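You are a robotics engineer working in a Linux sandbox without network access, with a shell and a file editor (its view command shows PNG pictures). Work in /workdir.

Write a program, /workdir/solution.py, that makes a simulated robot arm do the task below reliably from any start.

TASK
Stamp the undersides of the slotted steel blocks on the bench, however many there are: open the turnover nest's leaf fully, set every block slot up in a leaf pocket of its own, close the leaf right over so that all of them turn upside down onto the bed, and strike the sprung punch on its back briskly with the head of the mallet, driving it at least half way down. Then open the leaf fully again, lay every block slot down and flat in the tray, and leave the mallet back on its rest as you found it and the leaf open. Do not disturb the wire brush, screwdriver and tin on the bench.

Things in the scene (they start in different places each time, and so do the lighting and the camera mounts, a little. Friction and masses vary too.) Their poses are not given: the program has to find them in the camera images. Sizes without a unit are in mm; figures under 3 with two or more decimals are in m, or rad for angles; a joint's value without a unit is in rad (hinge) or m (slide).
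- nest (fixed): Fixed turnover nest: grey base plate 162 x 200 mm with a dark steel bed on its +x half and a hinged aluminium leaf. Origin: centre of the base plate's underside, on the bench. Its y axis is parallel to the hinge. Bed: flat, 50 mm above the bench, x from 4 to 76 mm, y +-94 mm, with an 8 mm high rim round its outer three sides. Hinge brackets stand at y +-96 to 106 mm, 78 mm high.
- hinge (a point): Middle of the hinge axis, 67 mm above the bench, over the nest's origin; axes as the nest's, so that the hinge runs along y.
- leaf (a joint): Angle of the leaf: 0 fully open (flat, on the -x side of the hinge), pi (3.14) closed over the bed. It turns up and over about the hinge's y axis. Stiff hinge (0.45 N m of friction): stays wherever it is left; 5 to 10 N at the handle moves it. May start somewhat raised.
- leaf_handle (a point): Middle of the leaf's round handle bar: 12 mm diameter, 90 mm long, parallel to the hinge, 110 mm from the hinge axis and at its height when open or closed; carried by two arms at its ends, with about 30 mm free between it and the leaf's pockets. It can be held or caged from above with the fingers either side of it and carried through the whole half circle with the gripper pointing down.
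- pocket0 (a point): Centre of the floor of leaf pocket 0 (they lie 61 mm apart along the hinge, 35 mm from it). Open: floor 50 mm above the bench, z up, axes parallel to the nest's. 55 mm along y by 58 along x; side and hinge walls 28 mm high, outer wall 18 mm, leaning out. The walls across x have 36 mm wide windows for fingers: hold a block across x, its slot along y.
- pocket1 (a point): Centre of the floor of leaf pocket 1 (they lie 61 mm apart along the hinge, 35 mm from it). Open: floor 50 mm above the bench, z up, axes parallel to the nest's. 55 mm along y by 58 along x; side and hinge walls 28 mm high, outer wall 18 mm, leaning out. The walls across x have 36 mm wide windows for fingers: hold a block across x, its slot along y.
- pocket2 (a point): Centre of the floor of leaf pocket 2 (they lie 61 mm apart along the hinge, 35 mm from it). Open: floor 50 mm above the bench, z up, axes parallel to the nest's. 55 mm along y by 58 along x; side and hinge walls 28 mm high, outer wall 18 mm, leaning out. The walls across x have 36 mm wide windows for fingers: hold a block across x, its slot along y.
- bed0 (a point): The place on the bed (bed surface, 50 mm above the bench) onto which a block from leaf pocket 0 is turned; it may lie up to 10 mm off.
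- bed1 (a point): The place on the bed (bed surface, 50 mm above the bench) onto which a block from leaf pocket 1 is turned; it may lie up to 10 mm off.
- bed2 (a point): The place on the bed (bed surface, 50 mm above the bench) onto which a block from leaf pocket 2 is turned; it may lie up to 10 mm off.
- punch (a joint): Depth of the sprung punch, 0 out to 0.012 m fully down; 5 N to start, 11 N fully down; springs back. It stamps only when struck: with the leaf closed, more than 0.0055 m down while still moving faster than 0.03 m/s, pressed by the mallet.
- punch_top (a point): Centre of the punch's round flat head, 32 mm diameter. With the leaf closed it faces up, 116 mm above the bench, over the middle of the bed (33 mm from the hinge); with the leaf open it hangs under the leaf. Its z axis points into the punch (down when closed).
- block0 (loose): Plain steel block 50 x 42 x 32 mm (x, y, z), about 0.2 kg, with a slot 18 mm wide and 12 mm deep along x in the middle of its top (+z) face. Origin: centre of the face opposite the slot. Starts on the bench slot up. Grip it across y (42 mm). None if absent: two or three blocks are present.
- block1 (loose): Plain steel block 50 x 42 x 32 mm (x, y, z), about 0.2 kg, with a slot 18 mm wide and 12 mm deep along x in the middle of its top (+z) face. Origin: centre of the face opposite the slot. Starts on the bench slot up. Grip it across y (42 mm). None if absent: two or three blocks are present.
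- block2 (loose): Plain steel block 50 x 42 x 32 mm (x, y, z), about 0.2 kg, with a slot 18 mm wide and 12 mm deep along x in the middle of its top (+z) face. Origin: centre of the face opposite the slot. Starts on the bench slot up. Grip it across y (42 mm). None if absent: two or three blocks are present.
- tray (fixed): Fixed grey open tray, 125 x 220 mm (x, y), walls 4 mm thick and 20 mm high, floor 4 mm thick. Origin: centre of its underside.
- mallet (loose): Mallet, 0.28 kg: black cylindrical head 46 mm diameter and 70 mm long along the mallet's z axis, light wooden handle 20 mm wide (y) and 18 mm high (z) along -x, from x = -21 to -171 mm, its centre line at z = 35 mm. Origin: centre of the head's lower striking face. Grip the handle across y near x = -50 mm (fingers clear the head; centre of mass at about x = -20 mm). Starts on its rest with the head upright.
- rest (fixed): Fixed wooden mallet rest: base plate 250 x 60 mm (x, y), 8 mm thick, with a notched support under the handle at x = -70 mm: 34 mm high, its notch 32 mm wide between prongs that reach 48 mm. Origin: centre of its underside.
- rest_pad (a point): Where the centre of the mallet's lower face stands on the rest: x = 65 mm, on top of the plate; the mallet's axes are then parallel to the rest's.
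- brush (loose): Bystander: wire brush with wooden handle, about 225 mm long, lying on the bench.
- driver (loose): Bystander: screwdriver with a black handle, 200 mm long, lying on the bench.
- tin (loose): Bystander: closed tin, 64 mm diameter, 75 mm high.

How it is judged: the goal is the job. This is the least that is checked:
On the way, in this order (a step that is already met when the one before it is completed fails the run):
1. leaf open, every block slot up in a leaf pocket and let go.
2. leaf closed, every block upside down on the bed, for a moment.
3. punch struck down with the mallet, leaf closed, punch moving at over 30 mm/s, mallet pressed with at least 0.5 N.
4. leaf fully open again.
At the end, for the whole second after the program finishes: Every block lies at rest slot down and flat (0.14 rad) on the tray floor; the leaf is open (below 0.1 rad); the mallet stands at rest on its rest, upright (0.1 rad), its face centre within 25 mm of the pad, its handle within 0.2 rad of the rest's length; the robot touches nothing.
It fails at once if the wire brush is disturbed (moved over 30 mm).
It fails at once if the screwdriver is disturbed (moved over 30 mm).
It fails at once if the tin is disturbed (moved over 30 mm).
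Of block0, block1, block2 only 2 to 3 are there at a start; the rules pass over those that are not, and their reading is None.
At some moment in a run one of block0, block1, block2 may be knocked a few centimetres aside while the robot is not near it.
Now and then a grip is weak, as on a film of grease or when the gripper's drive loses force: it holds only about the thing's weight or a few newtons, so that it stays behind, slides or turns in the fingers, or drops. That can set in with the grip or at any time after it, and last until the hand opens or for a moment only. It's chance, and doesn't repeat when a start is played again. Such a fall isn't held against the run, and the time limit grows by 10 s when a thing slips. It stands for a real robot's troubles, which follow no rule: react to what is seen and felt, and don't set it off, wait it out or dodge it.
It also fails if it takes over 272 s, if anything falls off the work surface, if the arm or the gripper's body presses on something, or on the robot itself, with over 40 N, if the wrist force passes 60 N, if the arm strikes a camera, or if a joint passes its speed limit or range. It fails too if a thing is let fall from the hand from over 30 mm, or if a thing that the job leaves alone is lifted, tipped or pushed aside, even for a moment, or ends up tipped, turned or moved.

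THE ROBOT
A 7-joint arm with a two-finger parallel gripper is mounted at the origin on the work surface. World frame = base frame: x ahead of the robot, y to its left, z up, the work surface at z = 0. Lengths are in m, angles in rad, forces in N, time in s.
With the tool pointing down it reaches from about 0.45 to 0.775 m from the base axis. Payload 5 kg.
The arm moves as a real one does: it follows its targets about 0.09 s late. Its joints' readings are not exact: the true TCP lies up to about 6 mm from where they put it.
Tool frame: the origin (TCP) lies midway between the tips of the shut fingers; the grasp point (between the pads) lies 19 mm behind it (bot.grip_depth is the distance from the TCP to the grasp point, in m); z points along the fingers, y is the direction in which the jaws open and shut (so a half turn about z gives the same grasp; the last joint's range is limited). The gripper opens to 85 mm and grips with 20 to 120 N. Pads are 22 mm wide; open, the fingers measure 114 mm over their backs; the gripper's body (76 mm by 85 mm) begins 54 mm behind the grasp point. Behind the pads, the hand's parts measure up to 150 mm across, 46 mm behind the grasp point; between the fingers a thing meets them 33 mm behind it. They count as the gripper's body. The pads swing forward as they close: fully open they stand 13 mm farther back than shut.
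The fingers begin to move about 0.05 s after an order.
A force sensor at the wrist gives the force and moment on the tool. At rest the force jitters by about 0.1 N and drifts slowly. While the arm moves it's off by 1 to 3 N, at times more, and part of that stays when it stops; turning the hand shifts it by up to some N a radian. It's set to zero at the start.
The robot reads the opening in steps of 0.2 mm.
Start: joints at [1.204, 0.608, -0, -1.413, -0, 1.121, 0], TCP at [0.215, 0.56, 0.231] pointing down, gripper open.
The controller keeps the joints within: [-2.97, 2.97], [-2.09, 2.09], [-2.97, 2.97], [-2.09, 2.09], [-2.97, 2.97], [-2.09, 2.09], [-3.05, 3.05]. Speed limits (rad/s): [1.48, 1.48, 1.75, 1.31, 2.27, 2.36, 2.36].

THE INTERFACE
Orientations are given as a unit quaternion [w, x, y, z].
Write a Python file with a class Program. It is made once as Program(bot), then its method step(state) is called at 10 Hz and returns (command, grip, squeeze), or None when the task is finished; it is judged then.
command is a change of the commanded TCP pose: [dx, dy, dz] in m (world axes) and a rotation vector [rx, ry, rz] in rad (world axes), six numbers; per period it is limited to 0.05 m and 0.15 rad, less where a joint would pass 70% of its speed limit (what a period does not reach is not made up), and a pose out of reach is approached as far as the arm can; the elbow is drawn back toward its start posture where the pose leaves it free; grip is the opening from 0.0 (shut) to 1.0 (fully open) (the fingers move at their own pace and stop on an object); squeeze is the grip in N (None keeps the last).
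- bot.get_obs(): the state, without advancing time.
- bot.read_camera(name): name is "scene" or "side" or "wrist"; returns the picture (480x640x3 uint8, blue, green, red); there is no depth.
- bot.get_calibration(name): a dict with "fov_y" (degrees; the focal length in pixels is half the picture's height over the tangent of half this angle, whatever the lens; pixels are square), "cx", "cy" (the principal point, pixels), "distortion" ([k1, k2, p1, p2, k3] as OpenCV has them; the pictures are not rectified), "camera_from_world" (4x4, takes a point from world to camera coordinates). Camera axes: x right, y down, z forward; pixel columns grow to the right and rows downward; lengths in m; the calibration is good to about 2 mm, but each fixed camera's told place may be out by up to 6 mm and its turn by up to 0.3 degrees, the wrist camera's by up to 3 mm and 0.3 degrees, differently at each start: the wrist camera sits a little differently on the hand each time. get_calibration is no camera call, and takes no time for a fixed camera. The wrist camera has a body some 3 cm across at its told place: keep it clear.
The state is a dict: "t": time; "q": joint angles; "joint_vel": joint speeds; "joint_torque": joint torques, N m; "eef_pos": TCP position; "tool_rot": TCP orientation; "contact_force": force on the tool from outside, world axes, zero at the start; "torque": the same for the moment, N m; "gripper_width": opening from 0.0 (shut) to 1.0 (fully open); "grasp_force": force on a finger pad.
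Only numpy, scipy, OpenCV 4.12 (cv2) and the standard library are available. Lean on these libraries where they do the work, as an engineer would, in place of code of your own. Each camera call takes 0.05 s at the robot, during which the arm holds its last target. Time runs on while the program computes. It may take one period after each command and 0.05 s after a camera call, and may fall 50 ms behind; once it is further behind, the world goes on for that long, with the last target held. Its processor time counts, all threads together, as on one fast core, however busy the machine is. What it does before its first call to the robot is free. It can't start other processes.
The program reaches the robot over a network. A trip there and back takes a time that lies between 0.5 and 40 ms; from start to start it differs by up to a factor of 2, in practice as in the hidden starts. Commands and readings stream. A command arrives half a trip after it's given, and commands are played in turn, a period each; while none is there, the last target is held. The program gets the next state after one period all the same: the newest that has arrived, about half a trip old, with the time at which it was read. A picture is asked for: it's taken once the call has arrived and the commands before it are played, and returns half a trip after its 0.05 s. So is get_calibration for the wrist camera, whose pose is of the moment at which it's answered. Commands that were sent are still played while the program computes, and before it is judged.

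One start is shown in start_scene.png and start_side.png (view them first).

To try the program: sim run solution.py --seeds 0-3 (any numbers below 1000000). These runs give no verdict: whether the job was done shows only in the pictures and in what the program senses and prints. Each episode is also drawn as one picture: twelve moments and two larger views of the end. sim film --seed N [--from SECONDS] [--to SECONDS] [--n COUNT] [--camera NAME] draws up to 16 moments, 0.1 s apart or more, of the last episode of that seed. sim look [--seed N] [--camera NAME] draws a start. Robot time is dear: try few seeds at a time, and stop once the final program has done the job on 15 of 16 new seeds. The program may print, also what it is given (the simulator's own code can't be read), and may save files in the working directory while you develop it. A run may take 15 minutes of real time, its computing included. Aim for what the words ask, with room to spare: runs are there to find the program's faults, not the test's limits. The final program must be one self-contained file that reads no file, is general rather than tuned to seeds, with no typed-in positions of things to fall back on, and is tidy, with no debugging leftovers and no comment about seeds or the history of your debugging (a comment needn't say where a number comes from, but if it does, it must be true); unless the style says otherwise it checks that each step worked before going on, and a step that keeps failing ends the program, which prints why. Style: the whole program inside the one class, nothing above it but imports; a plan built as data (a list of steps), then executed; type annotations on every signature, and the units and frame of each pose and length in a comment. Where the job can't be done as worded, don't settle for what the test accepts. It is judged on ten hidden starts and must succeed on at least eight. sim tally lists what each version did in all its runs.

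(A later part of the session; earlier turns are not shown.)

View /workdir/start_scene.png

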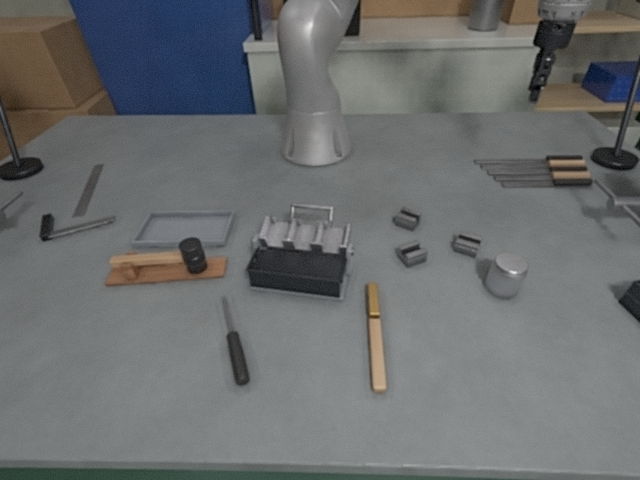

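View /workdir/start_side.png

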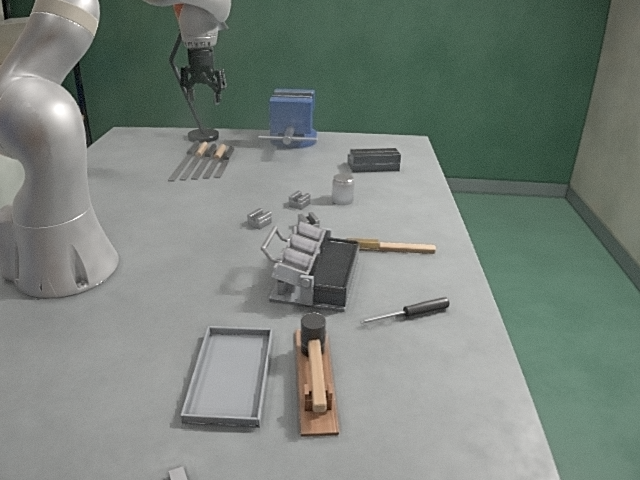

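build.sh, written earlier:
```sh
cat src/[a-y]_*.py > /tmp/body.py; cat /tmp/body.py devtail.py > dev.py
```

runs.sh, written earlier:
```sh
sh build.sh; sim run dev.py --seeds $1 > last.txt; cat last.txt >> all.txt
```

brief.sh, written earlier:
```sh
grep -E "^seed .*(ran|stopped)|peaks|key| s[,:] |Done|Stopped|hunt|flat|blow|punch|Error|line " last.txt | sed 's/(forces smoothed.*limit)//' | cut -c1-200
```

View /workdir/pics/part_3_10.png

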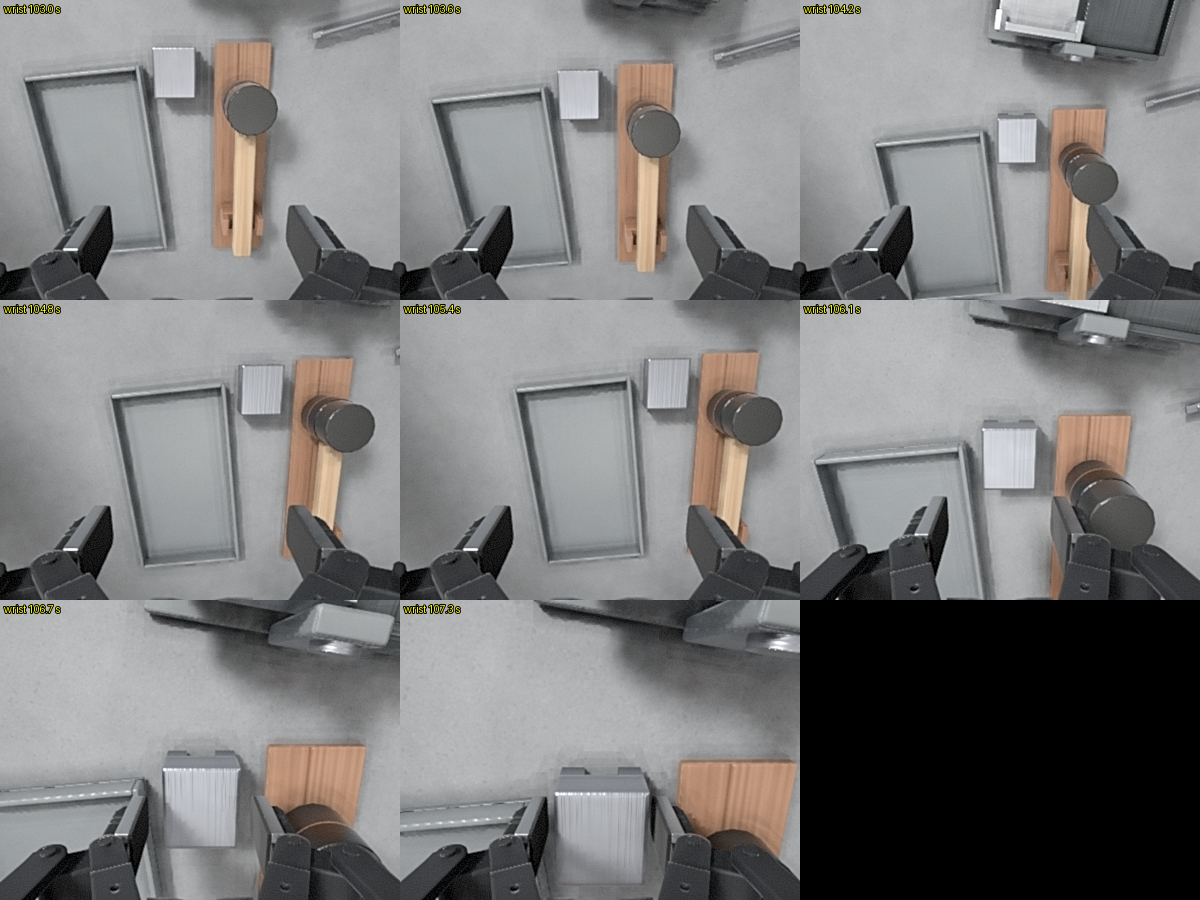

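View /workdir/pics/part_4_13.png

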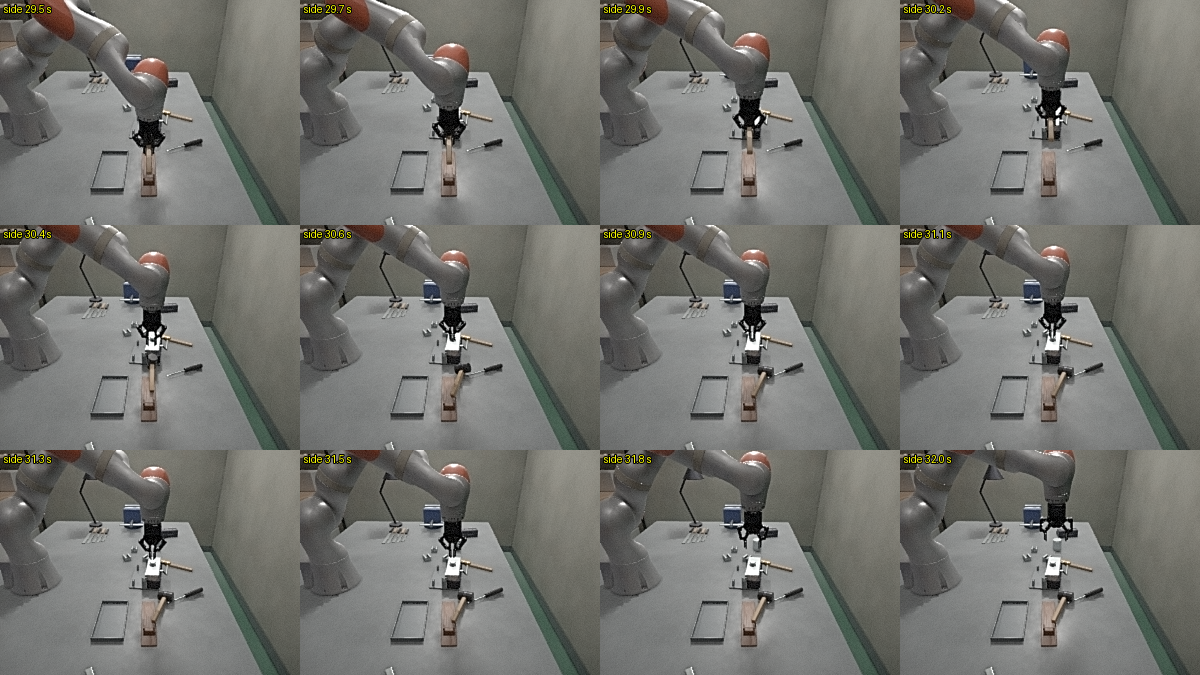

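```bash
cd /workdir; cat build.sh; cat > /tmp/e.py <<'E'
import sys; sys.path.insert(0,'/workdir')
from ed import *
sub('b_models.py','''        pads = self.make_shape(1,''','''        bulk = self.make_shape(50, [  # the room that the mallet and its rest take up
            (-190, 60, -30, 30, -8, 0), (-171, -23, -10, 10, 26, 44), (-145, -125, -25, 25, 0, 40),
            (-23, 23, -12, 12, 0, 70), (-12, 12, -23, 23, 0, 70), (-20, 20, -20, 20, 0, 70)])
        pads = self.make_shape(1,''')
sub('b_models.py','''"mallet": (mallet,), "rest": (mallet, rest), "tin": (tin,), "pads": (pads,)}''','''"mallet": (mallet,), "rest": (mallet, rest), "bulk": (bulk,), "tin": (tin,),
                "pads": (pads,)}''')
sub('b_models.py','''        spans = (  # x, y and z in the tool frame, m: pads, finger backs, links, body, camera''','''        spans = (  # x, y, z in the tool frame, m: pad, finger back, link, knuckle, body, camera''')
sub('b_models.py','''            ((-0.038, 0.038), (0, 0.043)''','''            ((-0.016, 0.016), (0.045, 0.063 + 0.28 * half), (-0.095, -0.063)),
            ((-0.038, 0.038), (0, 0.043)''')
sub('f_blocks.py','''        return [self.nest, self.tray, self.rest, self.tin, *self.other_blocks(number)]''','''        return [self.nest, self.tray, replace(self.rest, shapes=self.models["bulk"]), self.tin,
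                *self.other_blocks(number)]''')
sub('e_task.py','doubtful=fits[0].score < 0.6','doubtful=True')
sub('d_motion.py','''        if self.load and self.held_width:
''','''        if self.load and self.held_width and self.state["grasp_force"] > 1:
''')
E
python3 /tmp/e.py; cat ev.py; python3 - <<'E'
import pickle,numpy as np
s,l,n=pickle.load(open('/workdir/data/r_78248.pkl','rb'))
for st,t,o,sq,h in l:
    if 29.8<st['t']<31: print(round(st['t'],1),np.round(st['eef_pos'],3),round(st['gripper_width']*85,1),round(st['grasp_force'],1),np.round(st['contact_force'],1))
E
```

```text
cat src/[a-y]_*.py > /tmp/body.py; cat /tmp/body.py devtail.py > dev.py
import pickle,sys,numpy as np,glob
for k in sys.argv[1:]:
    shots,log,notes=pickle.load(open(f'data/r_{k}.pkl','rb')); t0=None; w=False; out=[]
    for st,T,o,sq,h in log:
        if h and t0 is None: t0=st['t']; w=False
        if h and st['grasp_force']<.55*sq and not w: w=True; out.append(f"weak at {st['t']:.1f} (+{st['t']-t0:.1f}) w{h*1e3:.0f} g{st['grasp_force']:.0f}")
        if not h: t0=None
    print(k,out)
29.8 [ 0.605 -0.263  0.152] 18.4 97.6 [ 0.2 -2.1 -0.8]
29.9 [ 0.606 -0.249  0.162] 18.4 97.6 [-0.2 -1.8 -0.4]
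30.0 [ 0.608 -0.227  0.165] 18.4 97.6 [-0.  -0.2 -1.4]
30.1 [ 0.609 -0.204  0.165] 18.4 97.6 [ 0.7 -0.4 -3.8]
30.2 [ 0.611 -0.18   0.165] 20.8 0.0 [ 0.2 -0.4  0.5]
30.3 [ 0.613 -0.156  0.165] 23.5 0.0 [ 0.9  0.1 -0.1]
30.4 [ 0.615 -0.133  0.165] 20.2 0.0 [ 1.2 -0.  -0.5]
30.5 [ 0.616 -0.109  0.165] 5.5 0.0 [-0.3  0.5 -1. ]
30.6 [ 0.618 -0.089  0.165] 3.7 0.0 [0.8 5.3 0.1]
30.7 [ 0.618 -0.087  0.165] 5.5 0.0 [0.1 0.2 0.1]
30.8 [ 0.618 -0.087  0.166] 5.5 0.0 [ 0.6 -0.3 -0.6]
30.9 [ 0.618 -0.087  0.168] 5.5 0.0 [ 0.4 -0.  -0.8]
```

```bash
cd /workdir; mv inject.txt inject_mallet.txt; sed -i 's/np.linalg.norm(st\["contact_force"\])>33/np.linalg.norm(st["contact_force"])>19 and s.state["t"]-getattr(s,"ld",0)>0.05/' devtail.py; git diff 2>/dev/null | head -1; sed -i 's/>19 and s.state\["t"\]-getattr(s,"ld",0)>0.05/>33/' devtail.py; sh runs.sh 20-23; sh brief.sh
```

```text
seed 20: ran (118.43 s, 5.36 s of it while the program computed)
  peaks : {'wrist_N': 30.19, 'joint_speed': 0.58}
    key 4722
    69.0 #20 punch -0.0011
    70.4 #20 blow 9.1
    Done: 2 blocks stamped in 117 s.
seed 21: ran (150.94 s, 5.35 s of it while the program computed)
  peaks : {'wrist_N': 29.93, 'joint_speed': 0.58}
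    key 21148
    61 s: the leaf met a block; moving the blocks back.
    93.9 #22 punch -0.0002
    95.3 #22 blow 9.4
    120 s, 'lay block 0 in the tray': the grip doesn't hold.
    Done: 2 blocks stamped in 150 s.
seed 22: ran (175.27 s, 6.18 s of it while the program computed)
  peaks : {'wrist_N': 35.04, 'joint_speed': 0.6}
    key 33184
    74 s: the leaf met a block; moving the blocks back.
    112.3 #28 punch -0.0011
    113.7 #28 blow 9.0
    Done: 3 blocks stamped in 174 s.
seed 23: ran (143.88 s, 5.24 s of it while the program computed)
  peaks : {'wrist_N': 35.64, 'joint_speed': 0.57}
    key 31510
    60 s: the leaf met a block; moving the blocks back.
    92.9 #22 punch -0.0020
    94.3 #22 blow 9.3
    Done: 2 blocks stamped in 142 s.
```

```bash
cd /workdir; grep picture last.txt; python3 ev.py 4722 21148 33184 31510; grep -n "self.note\|def note" src/*.py | cut -c1-140; cat src/*.py | awk 'length>100{print FILENAME": "length": "$0}'
```

```bash
cd /workdir; cp $(grep -o "/workdir/pics/film_[0-9]*_22.png" last.txt) pics/t.png
```

View /workdir/pics/t.png

```text
seed 20 drawn, picture: /workdir/pics/film_33_20.png
seed 21 drawn, picture: /workdir/pics/film_33_21.png
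seed 22 drawn, picture: /workdir/pics/film_33_22.png
seed 23 drawn, picture: /workdir/pics/film_33_23.png
4722 []
21148 ['weak at 119.4 (+0.2) w41 g8']
33184 []
31510 []
src/e_task.py:96:            self.note(name, found[name])
src/e_task.py:103:        self.note("blocks", self.blocks)
src/e_task.py:116:    def note(self, name, things): pass
src/e_task.py:124:        self.note("pads", [pads])
src/e_task.py:139:        self.note(f"spot {places.reshape(-1, 2)[room.argmax()]} {room.max()}", [])
src/e_task.py:196:        self.note("hunt", fits)
src/e_task.py:217:            self.note("hunt tilted", self.ranked(tilted))
src/e_task.py:264:        self.note("nest", [nest])
src/e_task.py:403:        self.note("held", [slid, turned, replace(slid, pose=tool @ self.load.in_hand)])
src/e_task.py:437:        self.note(f"touch {self.tool()[2, 3] - place[2, 3]:.4f}", [])
src/f_blocks.py:40:        self.note("block", fits)
src/g_mallet.py:18:        self.note("rest", [rest])
src/g_mallet.py:30:            self.note("mallet", [mallet])
src/g_mallet.py:65:        self.note(f"punch {self.tool()[2, 3] - touch[2, 3]:.4f}", [])
src/g_mallet.py:72:        self.note(f"blow {push:.1f}", [])
-: 102:                           ((-0.008, 0.008), (half + 0.004, half + 0.017), (tip - 0.04, tip - 0.012))):
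-: 114:             facing += int(self.sample(view.clear, self.project(view.matrix, thing.pose[None, None, :3, 3]))[0, 0])
-: 101:         return [self.frame(row[:3], row[3:]) @ self.frame(rotvec=self.turn_between(np.eye(4), start))
-: 101:             *[step(f"block {n} is still in its pocket", *load, (n,), True) for n in numbers[-2::-1]],
-: 101:             *[step(f"block {n} is still in the tray", *unload, (n,), True) for n in numbers[-2::-1]],
-: 101:             step("the mallet is still on its rest", self.return_mallet, self.check_mallet, (), True)]
-: 102:         for thing, height in ((self.tray, 0), (self.rest, 0.008), *((b, 0.016) for b in self.blocks)):
-: 101:             stride = min(stride + 0.015, np.interp(left, (0.03, 0.09, creep_from, creep_from + 0.17),
-: 102:             yield from self.send(self.frame(self.handle_point(angle) - give * axes[:, 0]) @ start, 45)
-: 101:         numbers = [n for n, known in enumerate(self.blocks) if abs(known.pose[2, 3] - height) < 0.01]
-: 101:             start = self.rest if self.apart(self.mallet.pose, self.rest.pose) < 0.02 else self.mallet
-: 101:         self.mallet = self.fit_fallen(self.mallet, views, lies, [self.nest, self.tray], 0.11, -0.004)
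-: 102:         goal = self.frame(self.apply(self.nest.pose, self.PUNCH), (0, 0, self.yaw_of(self.rest.pose)))
```

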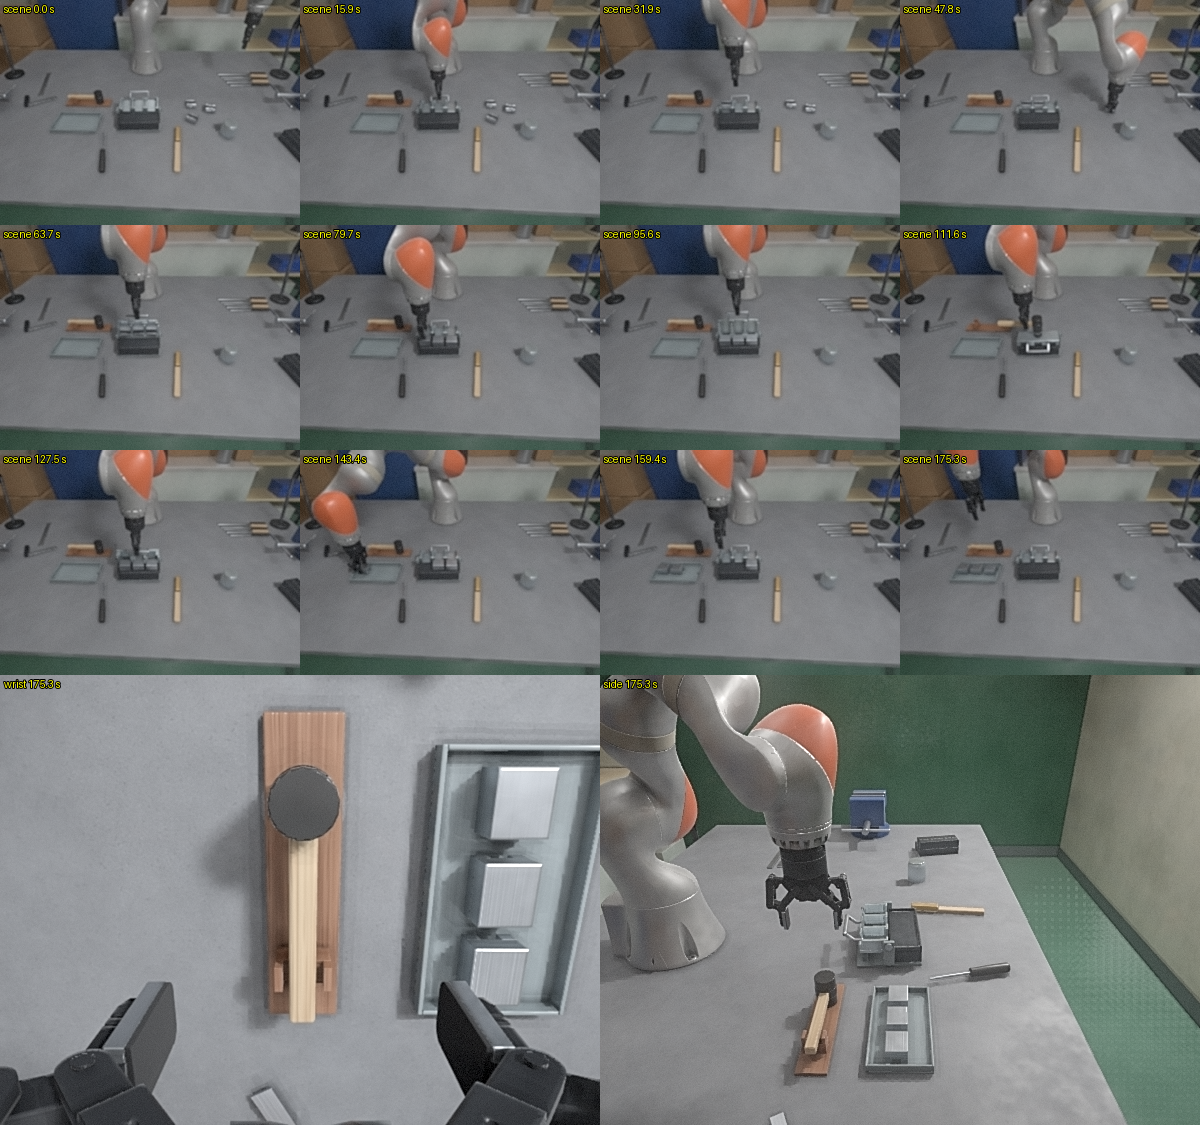

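```bash
cd /workdir; python3 - <<'E'
import pickle,numpy as np
for k,t in ((4722,70.4),(21148,95.3),(33184,113.7),(31510,94.3)):
    s,l,n=pickle.load(open(f'data/r_{k}.pkl','rb'))
    rows=[(st,T) for st,T,o,sq,h in l if t-0.95<st['t']<t+0.05]
    z0=min(T[2,3] for _,T in rows)+0.0095
    print(k,[(round((st['eef_pos'][2]-z0)*1e3,1),round(st['contact_force'][2],1)) for st,_ in rows])
E
```

```text
4722 [(np.float64(17.8), np.float64(-2.7)), (np.float64(19.7), np.float64(-2.5)), (np.float64(19.9), np.float64(-2.9)), (np.float64(18.4), np.float64(-1.5)), (np.float64(11.8), np.float64(-1.7)), (np.float64(0.9), np.float64(-2.3)), (np.float64(-8.1), np.float64(3.9)), (np.float64(-9.3), np.float64(6.0)), (np.float64(-9.3), np.float64(6.2)), (np.float64(-9.3), np.float64(6.3))]
21148 [(np.float64(17.8), np.float64(-2.3)), (np.float64(19.7), np.float64(-2.1)), (np.float64(19.9), np.float64(-2.7)), (np.float64(18.4), np.float64(-1.4)), (np.float64(11.8), np.float64(-0.9)), (np.float64(0.9), np.float64(-1.6)), (np.float64(-8.1), np.float64(3.3)), (np.float64(-9.3), np.float64(5.9)), (np.float64(-9.3), np.float64(6.4)), (np.float64(-9.3), np.float64(6.6))]
33184 [(np.float64(17.5), np.float64(-1.6)), (np.float64(19.6), np.float64(-2.0)), (np.float64(19.9), np.float64(-2.4)), (np.float64(18.8), np.float64(-1.2)), (np.float64(12.5), np.float64(-0.7)), (np.float64(1.9), np.float64(-2.7)), (np.float64(-7.7), np.float64(3.1)), (np.float64(-9.2), np.float64(6.2)), (np.float64(-9.3), np.float64(6.4)), (np.float64(-9.3), np.float64(6.6))]
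31510 [(np.float64(17.8), np.float64(-2.6)), (np.float64(19.7), np.float64(-2.5)), (np.float64(19.9), np.float64(-3.0)), (np.float64(18.4), np.float64(-1.8)), (np.float64(11.8), np.float64(-1.2)), (np.float64(0.9), np.float64(-1.8)), (np.float64(-8.1), np.float64(3.6)), (np.float64(-9.3), np.float64(6.3)), (np.float64(-9.3), np.float64(6.5)), (np.float64(-9.3), np.float64(6.3))]
```

```bash
cd /workdir; cat > /tmp/e.py <<'E'
import sys; sys.path.insert(0,'/workdir')
from ed import *
A,B,C,D,E,F,G='a_head.py b_models.py c_vision.py d_motion.py e_task.py f_blocks.py g_mallet.py'.split()
sub(A,'''    A pose is a 4x4 matrix that takes points from a thing's own frame to the world frame.
''','''    A pose is a 4x4 matrix that takes points from a thing's own frame to the world frame, unless
    another is named; an offset multiplied onto a pose from the right is in that pose's own frame.
''')
sub(A,'''        self.nest = self.tray = self.mallet = self.rest = self.tin = None  # Things
''','''        self.nest = self.tray = self.mallet = self.rest = self.tin = None  # Things, once surveyed
''')
sub(C,'''        for side in (-1, 1):  # the pad and the links behind it, tool frame, m
            for spans in (((-0.011, 0.011), (half, half + 0.009), (tip - 0.04, tip)),
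                          ((-0.014, 0.016), (half + 0.001, 0.07), (-0.085, tip - 0.04)),
                          ((-0.008, 0.008), (half + 0.004, half + 0.017), (tip - 0.04, tip - 0.012))):
                corners = np.array(list(itertools.product(*spans))) * (1, side, 1)
                pixels = self.project(matrix, self.apply(tool, corners))
                cv2.fillConvexPoly(clear, cv2.convexHull(pixels.astype(np.int32)), 0)
''','''        finger = (  # x, y, z in the tool frame, m: pad, links, finger back
            ((-0.011, 0.011), (half, half + 0.009), (tip - 0.04, tip)),
            ((-0.014, 0.016), (half + 0.001, 0.07), (-0.085, tip - 0.04)),
            ((-0.008, 0.008), (half + 0.004, half + 0.017), (tip - 0.04, tip - 0.012)))
        for side, spans in itertools.product((-1, 1), finger):
            corners = np.array(list(itertools.product(*spans))) * (1, side, 1)
            pixels = self.project(matrix, self.apply(tool, corners))
            cv2.fillConvexPoly(clear, cv2.convexHull(pixels.astype(np.int32)), 0)
''')
sub(C,'''            facing += int(self.sample(view.clear, self.project(view.matrix, thing.pose[None, None, :3, 3]))[0, 0])
''','''            middle = self.project(view.matrix, thing.pose[None, None, :3, 3])
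            facing += int(self.sample(view.clear, middle)[0, 0])
''')
sub(C,'''        count = max(count, 0.25 * max(facing''','''        # A pose that hides most of its own edges must not score well on the few that are left.
        count = max(count, 0.25 * max(facing''')
sub(C,'''        overhead = self.View(*views[0][:2]''','''        # A made-up view from 0.6 m over the origin tells which edges show from above.
        overhead = self.View(*views[0][:2]''')
sub(C,'''        fine = self.CELL / 2
''','''        fine = self.CELL / 2  # m
''')
sub(D,'''        return [self.frame(row[:3], row[3:]) @ self.frame(rotvec=self.turn_between(np.eye(4), start))
                for row in rows]
''','''        attitude = self.frame(rotvec=self.turn_between(np.eye(4), start))
        return [self.frame(row[:3], row[3:]) @ attitude for row in rows]
''')
sub(D,'''        """Moves through world TCP poses and stops at the last, making up what was not reached."""''','''        """Moves through world TCP poses at `speed` (m/s) and stops at the last, making up what
        was not reached. A force over `limit` (N) is a fault."""''')
sub(D,'''        self.squeeze = 20
        for self.opening in (width + 0.006, width + 0.003, width + 0.001, width - 0.001):
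            yield from self.wait(1)
''','''        self.squeeze = 20
        for gap in (0.006, 0.003, 0.001, -0.001):  # m; closing slowly keeps the wrist force low
            self.opening = width + gap
            yield from self.wait(1)
''')
sub(D,'''        if self.held_width and self.width() < self.held_width - 0.004:
''','''        if self.held_width and self.width() < self.held_width - 0.004:  # m
''')
sub(D,'''.angle)[2] + 0.045)''','''.angle)[2] + 0.045)  # world, m''')
sub(E,'''        step, numbers = self.Step, range(len(self.blocks))
''','''        step, numbers = self.Step, range(len(self.blocks))
        earlier = numbers[-2::-1]  # these may have been knocked since they were checked
''')
sub(E,'''        unload = self.unload_block, self.check_unloaded
''','''        unload = self.unload_block, self.check_unloaded
        put_back = self.return_mallet, self.check_mallet
''')
sub(E,'''(n,), True) for n in numbers[-2::-1]],
            step("close''','''(n,), True) for n in earlier],
            step("close''')
sub(E,'''(n,), True) for n in numbers[-2::-1]],
            step("the mallet is still on its rest", self.return_mallet, self.check_mallet, (), True)]''','''(n,), True) for n in earlier],
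            step("the mallet is still on its rest", *put_back, (), True)]''')
sub(E,'''"put the mallet back", self.return_mallet, self.check_mallet)''','''"put the mallet back", *put_back)''')
sub(E,'''        back = self.target @ self.frame((0, 0, -0.04))
''','''        back = self.target @ self.frame((0, 0, -0.04))  # tool frame, m
''')
sub(E,'''        for name, height, turn, count in (("base", 0, 2 * np.pi, 3), ("tray", 0, np.pi, 3),
                                          ("rest", 0.008, 2 * np.pi, 3), ("tin", 0, 0.01, 3),
                                          ("block", 0.016, np.pi, 14)):
            template = self.Thing(self.models[name], self.frame((0, 0, height)))
            places = self.search(template, views, (0.58, 0), (0.24, 0.47),
''','''        wanted = (  # model, height of its origin (world, m), headings (rad), places to try
            ("base", 0, 2 * np.pi, 3), ("tray", 0, np.pi, 3), ("rest", 0.008, 2 * np.pi, 3),
            ("tin", 0, 0.01, 3), ("block", 0.016, np.pi, 14))
        for name, height, turn, count in wanted:
            template = self.Thing(self.models[name], self.frame((0, 0, height)))
            places = self.search(template, views, (0.58, 0), (0.24, 0.47),  # the reach, world, m
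''')
sub(E,'''        for thing, height in ((self.tray, 0), (self.rest, 0.008), *((b, 0.016) for b in self.blocks)):
            thing.pose[2, 3] = bench + height
''','''        self.tray.pose[2, 3], self.rest.pose[2, 3] = bench, bench + 0.008  # world, m
        for block in self.blocks:
            block.pose[2, 3] = bench + self.BLOCK_HALF[2]
''')
sub(E,'''        radius = np.hypot(*position[:2])
''','''        radius = np.hypot(*position[:2])  # from the base axis, m
''')
sub(E,'''(0.11, 0.11),
''','''(0.11, 0.11),  # m
''')
sub(E,'''            offsets, places = np.arange(-0.066, 0.067, 0.002), []
''','''            offsets, places = np.arange(-0.066, 0.067, 0.002), []  # world x and y, m
''')
sub(E,'''        spread = (0.004, 0.004, 0.003, 0, 0, 0.02, 0.05)
''','''        spread = (0.004, 0.004, 0.003, 0, 0, 0.02, 0.05)  # m and rad, see fit
''')
sub(E,'''        # The many parallel edges can hold a fit one wall's width off, so try those places too.
''','''        # The many parallel edges can hold a fit one wall's width off, so try those places too
        # (nest frame, m).
''')
sub(E,'''(0, 0, 0.26)),
''','''(0, 0, 0.26)),  # nest frame, m
''')
sub(E,'''above @ self.frame((0.02, 0, 0)))''','''above @ self.frame((0.02, 0, 0)))  # tool frame, m''')
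sub(E,'''- (0, 0, 0.014),
''','''- (0, 0, 0.014),  # world, m
''')
sub(E,'''        self.opening = 0.022
''','''        self.opening = 0.022  # m
''')
sub(E,'''            stride = min(stride + 0.015, np.interp(left, (0.03, 0.09, creep_from, creep_from + 0.17),
                                                   (0.0055, 0.018, 0.018, 0.06)))
''','''            most = np.interp(left, (0.03, 0.09, creep_from, creep_from + 0.17),
                             (0.0055, 0.018, 0.018, 0.06))
            stride = min(stride + 0.015, most)
''')
sub(E,'''            yield from self.send(self.frame(self.handle_point(angle) - give * axes[:, 0]) @ start, 45)
''','''            bar = self.handle_point(angle) - give * axes[:, 0]  # world, m
            yield from self.send(self.frame(bar) @ start, 45)
''')
sub(E,'''(0.011 if width > 0.03 else 0.02)
''','''(0.011 if width > 0.03 else 0.02)  # m
''')
sub(E,'''        yield from self.move(*(grasp @ self.frame((0, 0, -back)) for back in (0.1, 0.035)))
''','''        backs = 0.1, 0.035  # way points behind the grasp, tool frame, m
        yield from self.move(*(grasp @ self.frame((0, 0, -back)) for back in backs))
''')
sub(E,'''        shift = np.linalg.inv(in_hand) @ self.load.in_hand
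''','''        shift = np.linalg.inv(in_hand) @ self.load.in_hand  # the thing's frame, m
''')
sub(E,'''        pads, reaches = tool @ self.frame((0, 0, -0.012)), (12, 7, 4, 2)
''','''        pads = tool @ self.frame((0, 0, -0.012))  # world pose of where the pads bear, m
        reaches = 12, 7, 4, 2  # pixels
''')
sub(E,'''"Program.Thing":
''','''"Program.Thing":
            """The fit that starts slid (m) along the tool's z and turned (rad) about its y."""
''')
sub(E,'''        yield from self.travel(self.raised(self.hand_for(goal), rise),
                               0.112 if self.nest.angle < 1 else 0.165)
''','''        height = 0.112 if self.nest.angle < 1 else 0.165  # of the TCP on the way, world, m
        yield from self.travel(self.raised(self.hand_for(goal), rise), height)
''')
sub(E,'''self.frame((0, 0, -0.04)), speed=0.15)''','''self.frame((0, 0, -0.04)), speed=0.15)  # tool frame, m''')
sub(F,'''            yield from self.travel(self.hand_down(self.in_reach(block.pose[:3, 3] + (0, 0, 0.13)),
                                                  self.yaw_of(block.pose)))
''','''            above = self.in_reach(block.pose[:3, 3] + (0, 0, 0.13))  # world, m
            yield from self.travel(self.hand_down(above, self.yaw_of(block.pose)))
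''')
sub(F,'''        levels = [0.002] + [self''','''        # It may lie on the bench, in the tray or on the nest; heights in the nest's frame, m.
        levels = [0.002] + [self''')
sub(F,'''(0.09, 0.09),
''','''(0.09, 0.09),  # world, m
''')
sub(F,'''        numbers = [n for n, known in enumerate(self.blocks) if abs(known.pose[2, 3] - height) < 0.01]
''','''        numbers = [n for n, known in enumerate(self.blocks)
                   if abs(known.pose[2, 3] - height) < 0.01]  # m
''')
sub(F,'''(self.BLOCK_HALF[top] - 0.023))''','''(self.BLOCK_HALF[top] - 0.023))  # world, m''')
sub(F,'''self.frame((along, 0, -back))''','''self.frame((along, 0, -back))  # tool frame, m''')
sub(F,'''        """Brings a block to the world pose `goal`, or to that pose turned end for end."""''','''        """Brings a block to the world pose `goal`, or to that pose turned end for end.

        A block that lies on the wrong face is turned first. `ledge` (m) is as in set_down.
        """''')
sub(F,'''0.87 * np.sign(slot[0])
''','''0.87 * np.sign(slot[0])  # about the tool's y, rad
''')
sub(F,'''        return self.nest.pose @ self.frame(
            (self.POCKET_X''','''        return self.nest.pose @ self.frame(  # nest frame, m
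            (self.POCKET_X''')
sub(F,'''        return self.nest.pose @ self.frame(
            (-self.POCKET_X''','''        return self.nest.pose @ self.frame(  # nest frame, m
            (-self.POCKET_X''')
sub(F,'''self.pocket_pose(number)) @ self.blocks[number].pose
''','''self.pocket_pose(number)) @ self.blocks[number].pose  # block frame, m
''')
sub(G,'''+ (0, 0, 0.22)
''','''+ (0, 0, 0.22)  # world, m
''')
sub(G,'''(0.02, 0.02),
''','''(0.02, 0.02),  # world, m
''')
sub(G,'''            start = self.rest if self.apart(self.mallet.pose, self.rest.pose) < 0.02 else self.mallet
''','''            on_rest = self.apart(self.mallet.pose, self.rest.pose) < 0.02  # m
            start = self.rest if on_rest else self.mallet
''')
sub(G,'''        levels = [0.006]''','''        # It may stand on the bench, its rest or the closed leaf; heights in the nest's frame, m.
        levels = [0.006]''')
sub(G,'''        self.mallet = self.fit_fallen(self.mallet, views, lies, [self.nest, self.tray], 0.11, -0.004)
''','''        self.mallet = self.fit_fallen(self.mallet, views, lies, [self.nest, self.tray],
                                      0.11, -0.004)
''')
sub(G,'''        grasp = pose @ self.frame((-0.048, 0, 0.037 - self.bot.grip_depth), (np.pi, 0, 0))
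''','''        tips = -0.048, 0, 0.037 - self.bot.grip_depth  # mallet frame, m
        grasp = pose @ self.frame(tips, (np.pi, 0, 0))
''')
sub(G,'''        goal = self.frame(self.apply(self.nest.pose, self.PUNCH), (0, 0, self.yaw_of(self.rest.pose)))
''','''        top = self.apply(self.nest.pose, self.PUNCH)  # world, m
        goal = self.frame(top, (0, 0, self.yaw_of(self.rest.pose)))
''')
sub(G,'''        error = self.local(self.rest, self.mallet)
''','''        error = self.local(self.rest, self.mallet)  # rest frame, m
''')
E
python3 /tmp/e.py
cat > final.sh <<'E'
cat src/[a-y]_*.py | grep -v "self\.note(" | python3 -c "
import sys
s=sys.stdin.read().replace('    def note(self, name, things): pass\n\n','')
open('solution.py','w').write(s.rstrip()+'\n')"
E
sh final.sh; awk 'length>100{print NR": "length": "$0}' solution.py; python3 -m pyflakes solution.py 2>&1 | head; python3 - <<'E'
import ast,re
src=open('/workdir/solution.py').read(); t=ast.parse(src)
print([type(n).__name__ for n in t.body])
for n in ast.walk(t):
    if isinstance(n,ast.FunctionDef):
        if n.returns is None or any(a.annotation is None and a.arg!='self' for a in n.args.args+n.args.kwonlyargs): print('annot',n.name)
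        if len(re.findall(r'\b'+n.name+r'\b',src))<2: print('unused',n.name)
    if isinstance(n,ast.Lambda): print('lambda',n.lineno)
for w in set(re.findall(r'\b[A-Z_]{4,}\b',src))|{'maximum_filter','uniform_filter1d','interp1d','attrgetter','Generator','Callable','linear_sum_assignment'}:
    if len(re.findall(r'\b'+w+r'\b',src))<2: print('once',w)
E
```

```text
['Import', 'ImportFrom', 'ImportFrom', 'ImportFrom', 'Import', 'Import', 'ImportFrom', 'ImportFrom', 'ImportFrom', 'ImportFrom', 'ClassDef']
unused __init__
once WARP_INVERSE_MAP
once INTER_AREA
```

```bash
cd /workdir; sim run solution.py --seeds 100-103 | tee -a final.txt | sed 's/(forces smoothed.*limit)//'
```

```text
seed 100: ran (117.35 s, 4.89 s of it while the program computed)
  peaks : {'wrist_N': 35.37, 'joint_speed': 0.54}
  printed:
    Done: 2 blocks stamped in 116 s.
seed 101: ran (143.82 s, 5.22 s of it while the program computed)
  peaks : {'wrist_N': 39.41, 'joint_speed': 0.58}
  printed:
    62 s: the leaf met a block; moving the blocks back.
    Done: 2 blocks stamped in 142 s.
seed 102: ran (188.45 s, 6.3 s of it while the program computed)
  peaks : {'wrist_N': 47.08, 'joint_speed': 0.59}
  printed:
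    77 s: the leaf met a block; moving the blocks back.
    93 s, 'close the leaf': the hand ran into something.
    113 s, 'strike the punch': the grip doesn't hold.
    Done: 3 blocks stamped in 187 s.
seed 103: ran (152.07 s, 5.53 s of it while the program computed)
  peaks : {'wrist_N': 29.85, 'joint_speed': 0.57}
  printed:
    60 s: the leaf met a block; moving the blocks back.
    121 s, 'lay block 0 in the tray': the grip doesn't hold.
    Done: 2 blocks stamped in 151 s.
seed 100 drawn, picture: /workdir/pics/film_37_100.png
seed 101 drawn, picture: /workdir/pics/film_37_101.png
seed 102 drawn, picture: /workdir/pics/film_37_102.png
seed 103 drawn, picture: /workdir/pics/film_37_103.png
4 run
```

```bash
cd /workdir; sim film --seed 102 --from 90.5 --to 94.5 --n 12 --camera wrist; cat > ends.py <<'E'
import sys,cv2,glob,numpy as np,os
ims=[]
for s in sys.argv[1:]:
    f=max(glob.glob(f'pics/film_*_{s}.png'),key=os.path.getmtime); im=cv2.imread(f)[675:]
    im=cv2.resize(im,None,fx=.75,fy=.75,interpolation=cv2.INTER_AREA); cv2.putText(im,s,(5,50),0,1,(0,255,255),2); ims.append(im)
cv2.imwrite('pics/ends.png',np.vstack([np.hstack(ims[i:i+2]) for i in range(0,len(ims),2)]))
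E
python3 ends.py 100 101 102 103; cp $(ls -t pics/part_*_102.png | head -1) pics/t.png
```

View /workdir/pics/ends.png

View /workdir/pics/t.png

```text
picture: /workdir/pics/part_5_102.png
```

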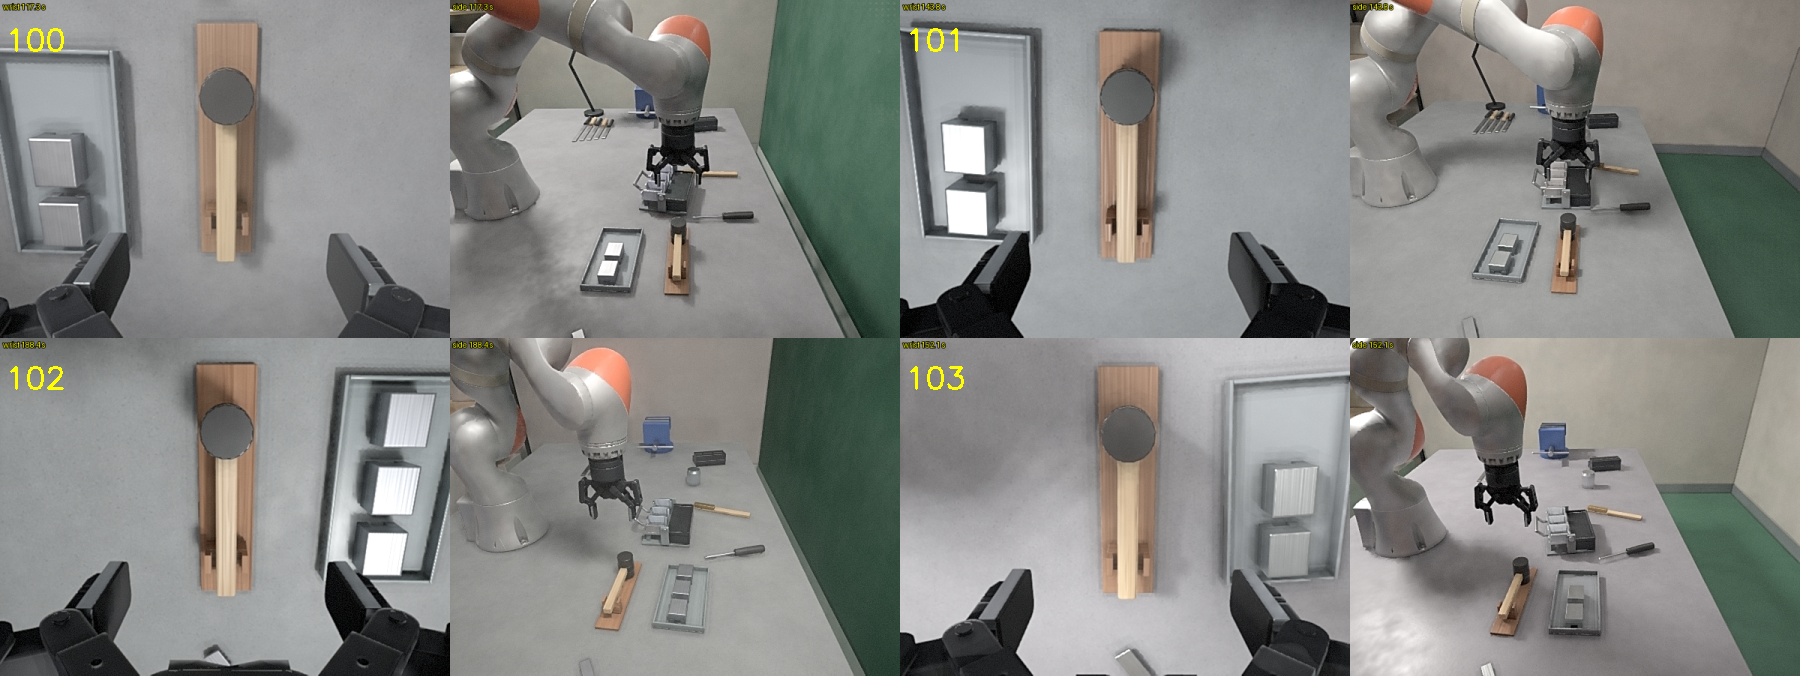

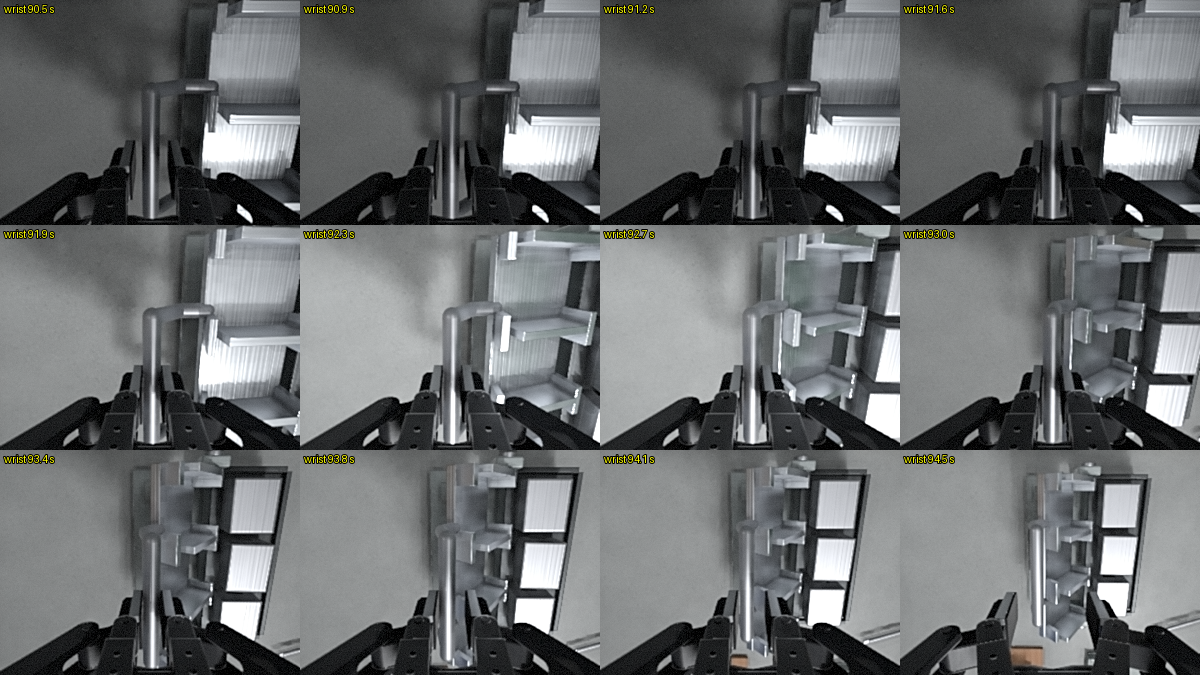

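```bash
cd /workdir; sh runs.sh 102; sh brief.sh; cat > arc.py <<'E'
import pickle,sys,numpy as np,cv2
rows=[]
for k in sys.argv[1:]:
    shots,log,notes=pickle.load(open(f'data/r_{k}.pkl','rb'))
    N=[n for n in notes if n[1]=='nest'][0][2][0][0]; Ni=np.linalg.inv(N)
    im=np.full((260,1800,3),255,np.uint8); x=0
    for y in range(-40,41,20): cv2.line(im,(0,130-y*3),(1800,130-y*3),(200,200,200))
    prev=None
    for st,T,o,sq,h in log:
        if 0.008<h<0.015:
            p=(Ni@np.r_[st['eef_pos'],1])[:3]+(0,0,.014-.067); a=np.arctan2(p[2],-p[0]); a+=2*np.pi*(a<-1)
            f=Ni[:3,:3]@st['contact_force']; r=np.array([-np.cos(a),0,np.sin(a)]); t=np.array([np.sin(a),0,np.cos(a)])
            v=[f@r,f@t,f[1],a*10,(np.hypot(p[0],p[2])-.11)*1e4/2]
            if prev is not None:
                for u,w,c in zip(prev,v,[(0,0,255),(255,0,0),(0,160,0),(0,0,0),(0,180,220)]): cv2.line(im,(x-5,int(130-u*3)),(x,int(130-w*3)),c,1)
            prev=v; x+=5
        elif prev is not None: prev=None; x+=20
    cv2.putText(im,k,(5,20),0,.6,(0,0,0)); rows.append(im)
cv2.imwrite('pics/t.png',np.vstack(rows))
E
python3 arc.py $(grep -o "key [0-9]*" last.txt | cut -c5-) 21148 33184 31510
```

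View /workdir/pics/t.png

```text
seed 102: ran (145.42 s, 5.62 s of it while the program computed)
  peaks : {'wrist_N': 35.35, 'joint_speed': 0.59}
    key 2876
    81.7 #25 punch -0.0020
    83.1 #25 blow 9.4
    Done: 3 blocks stamped in 144 s.
```

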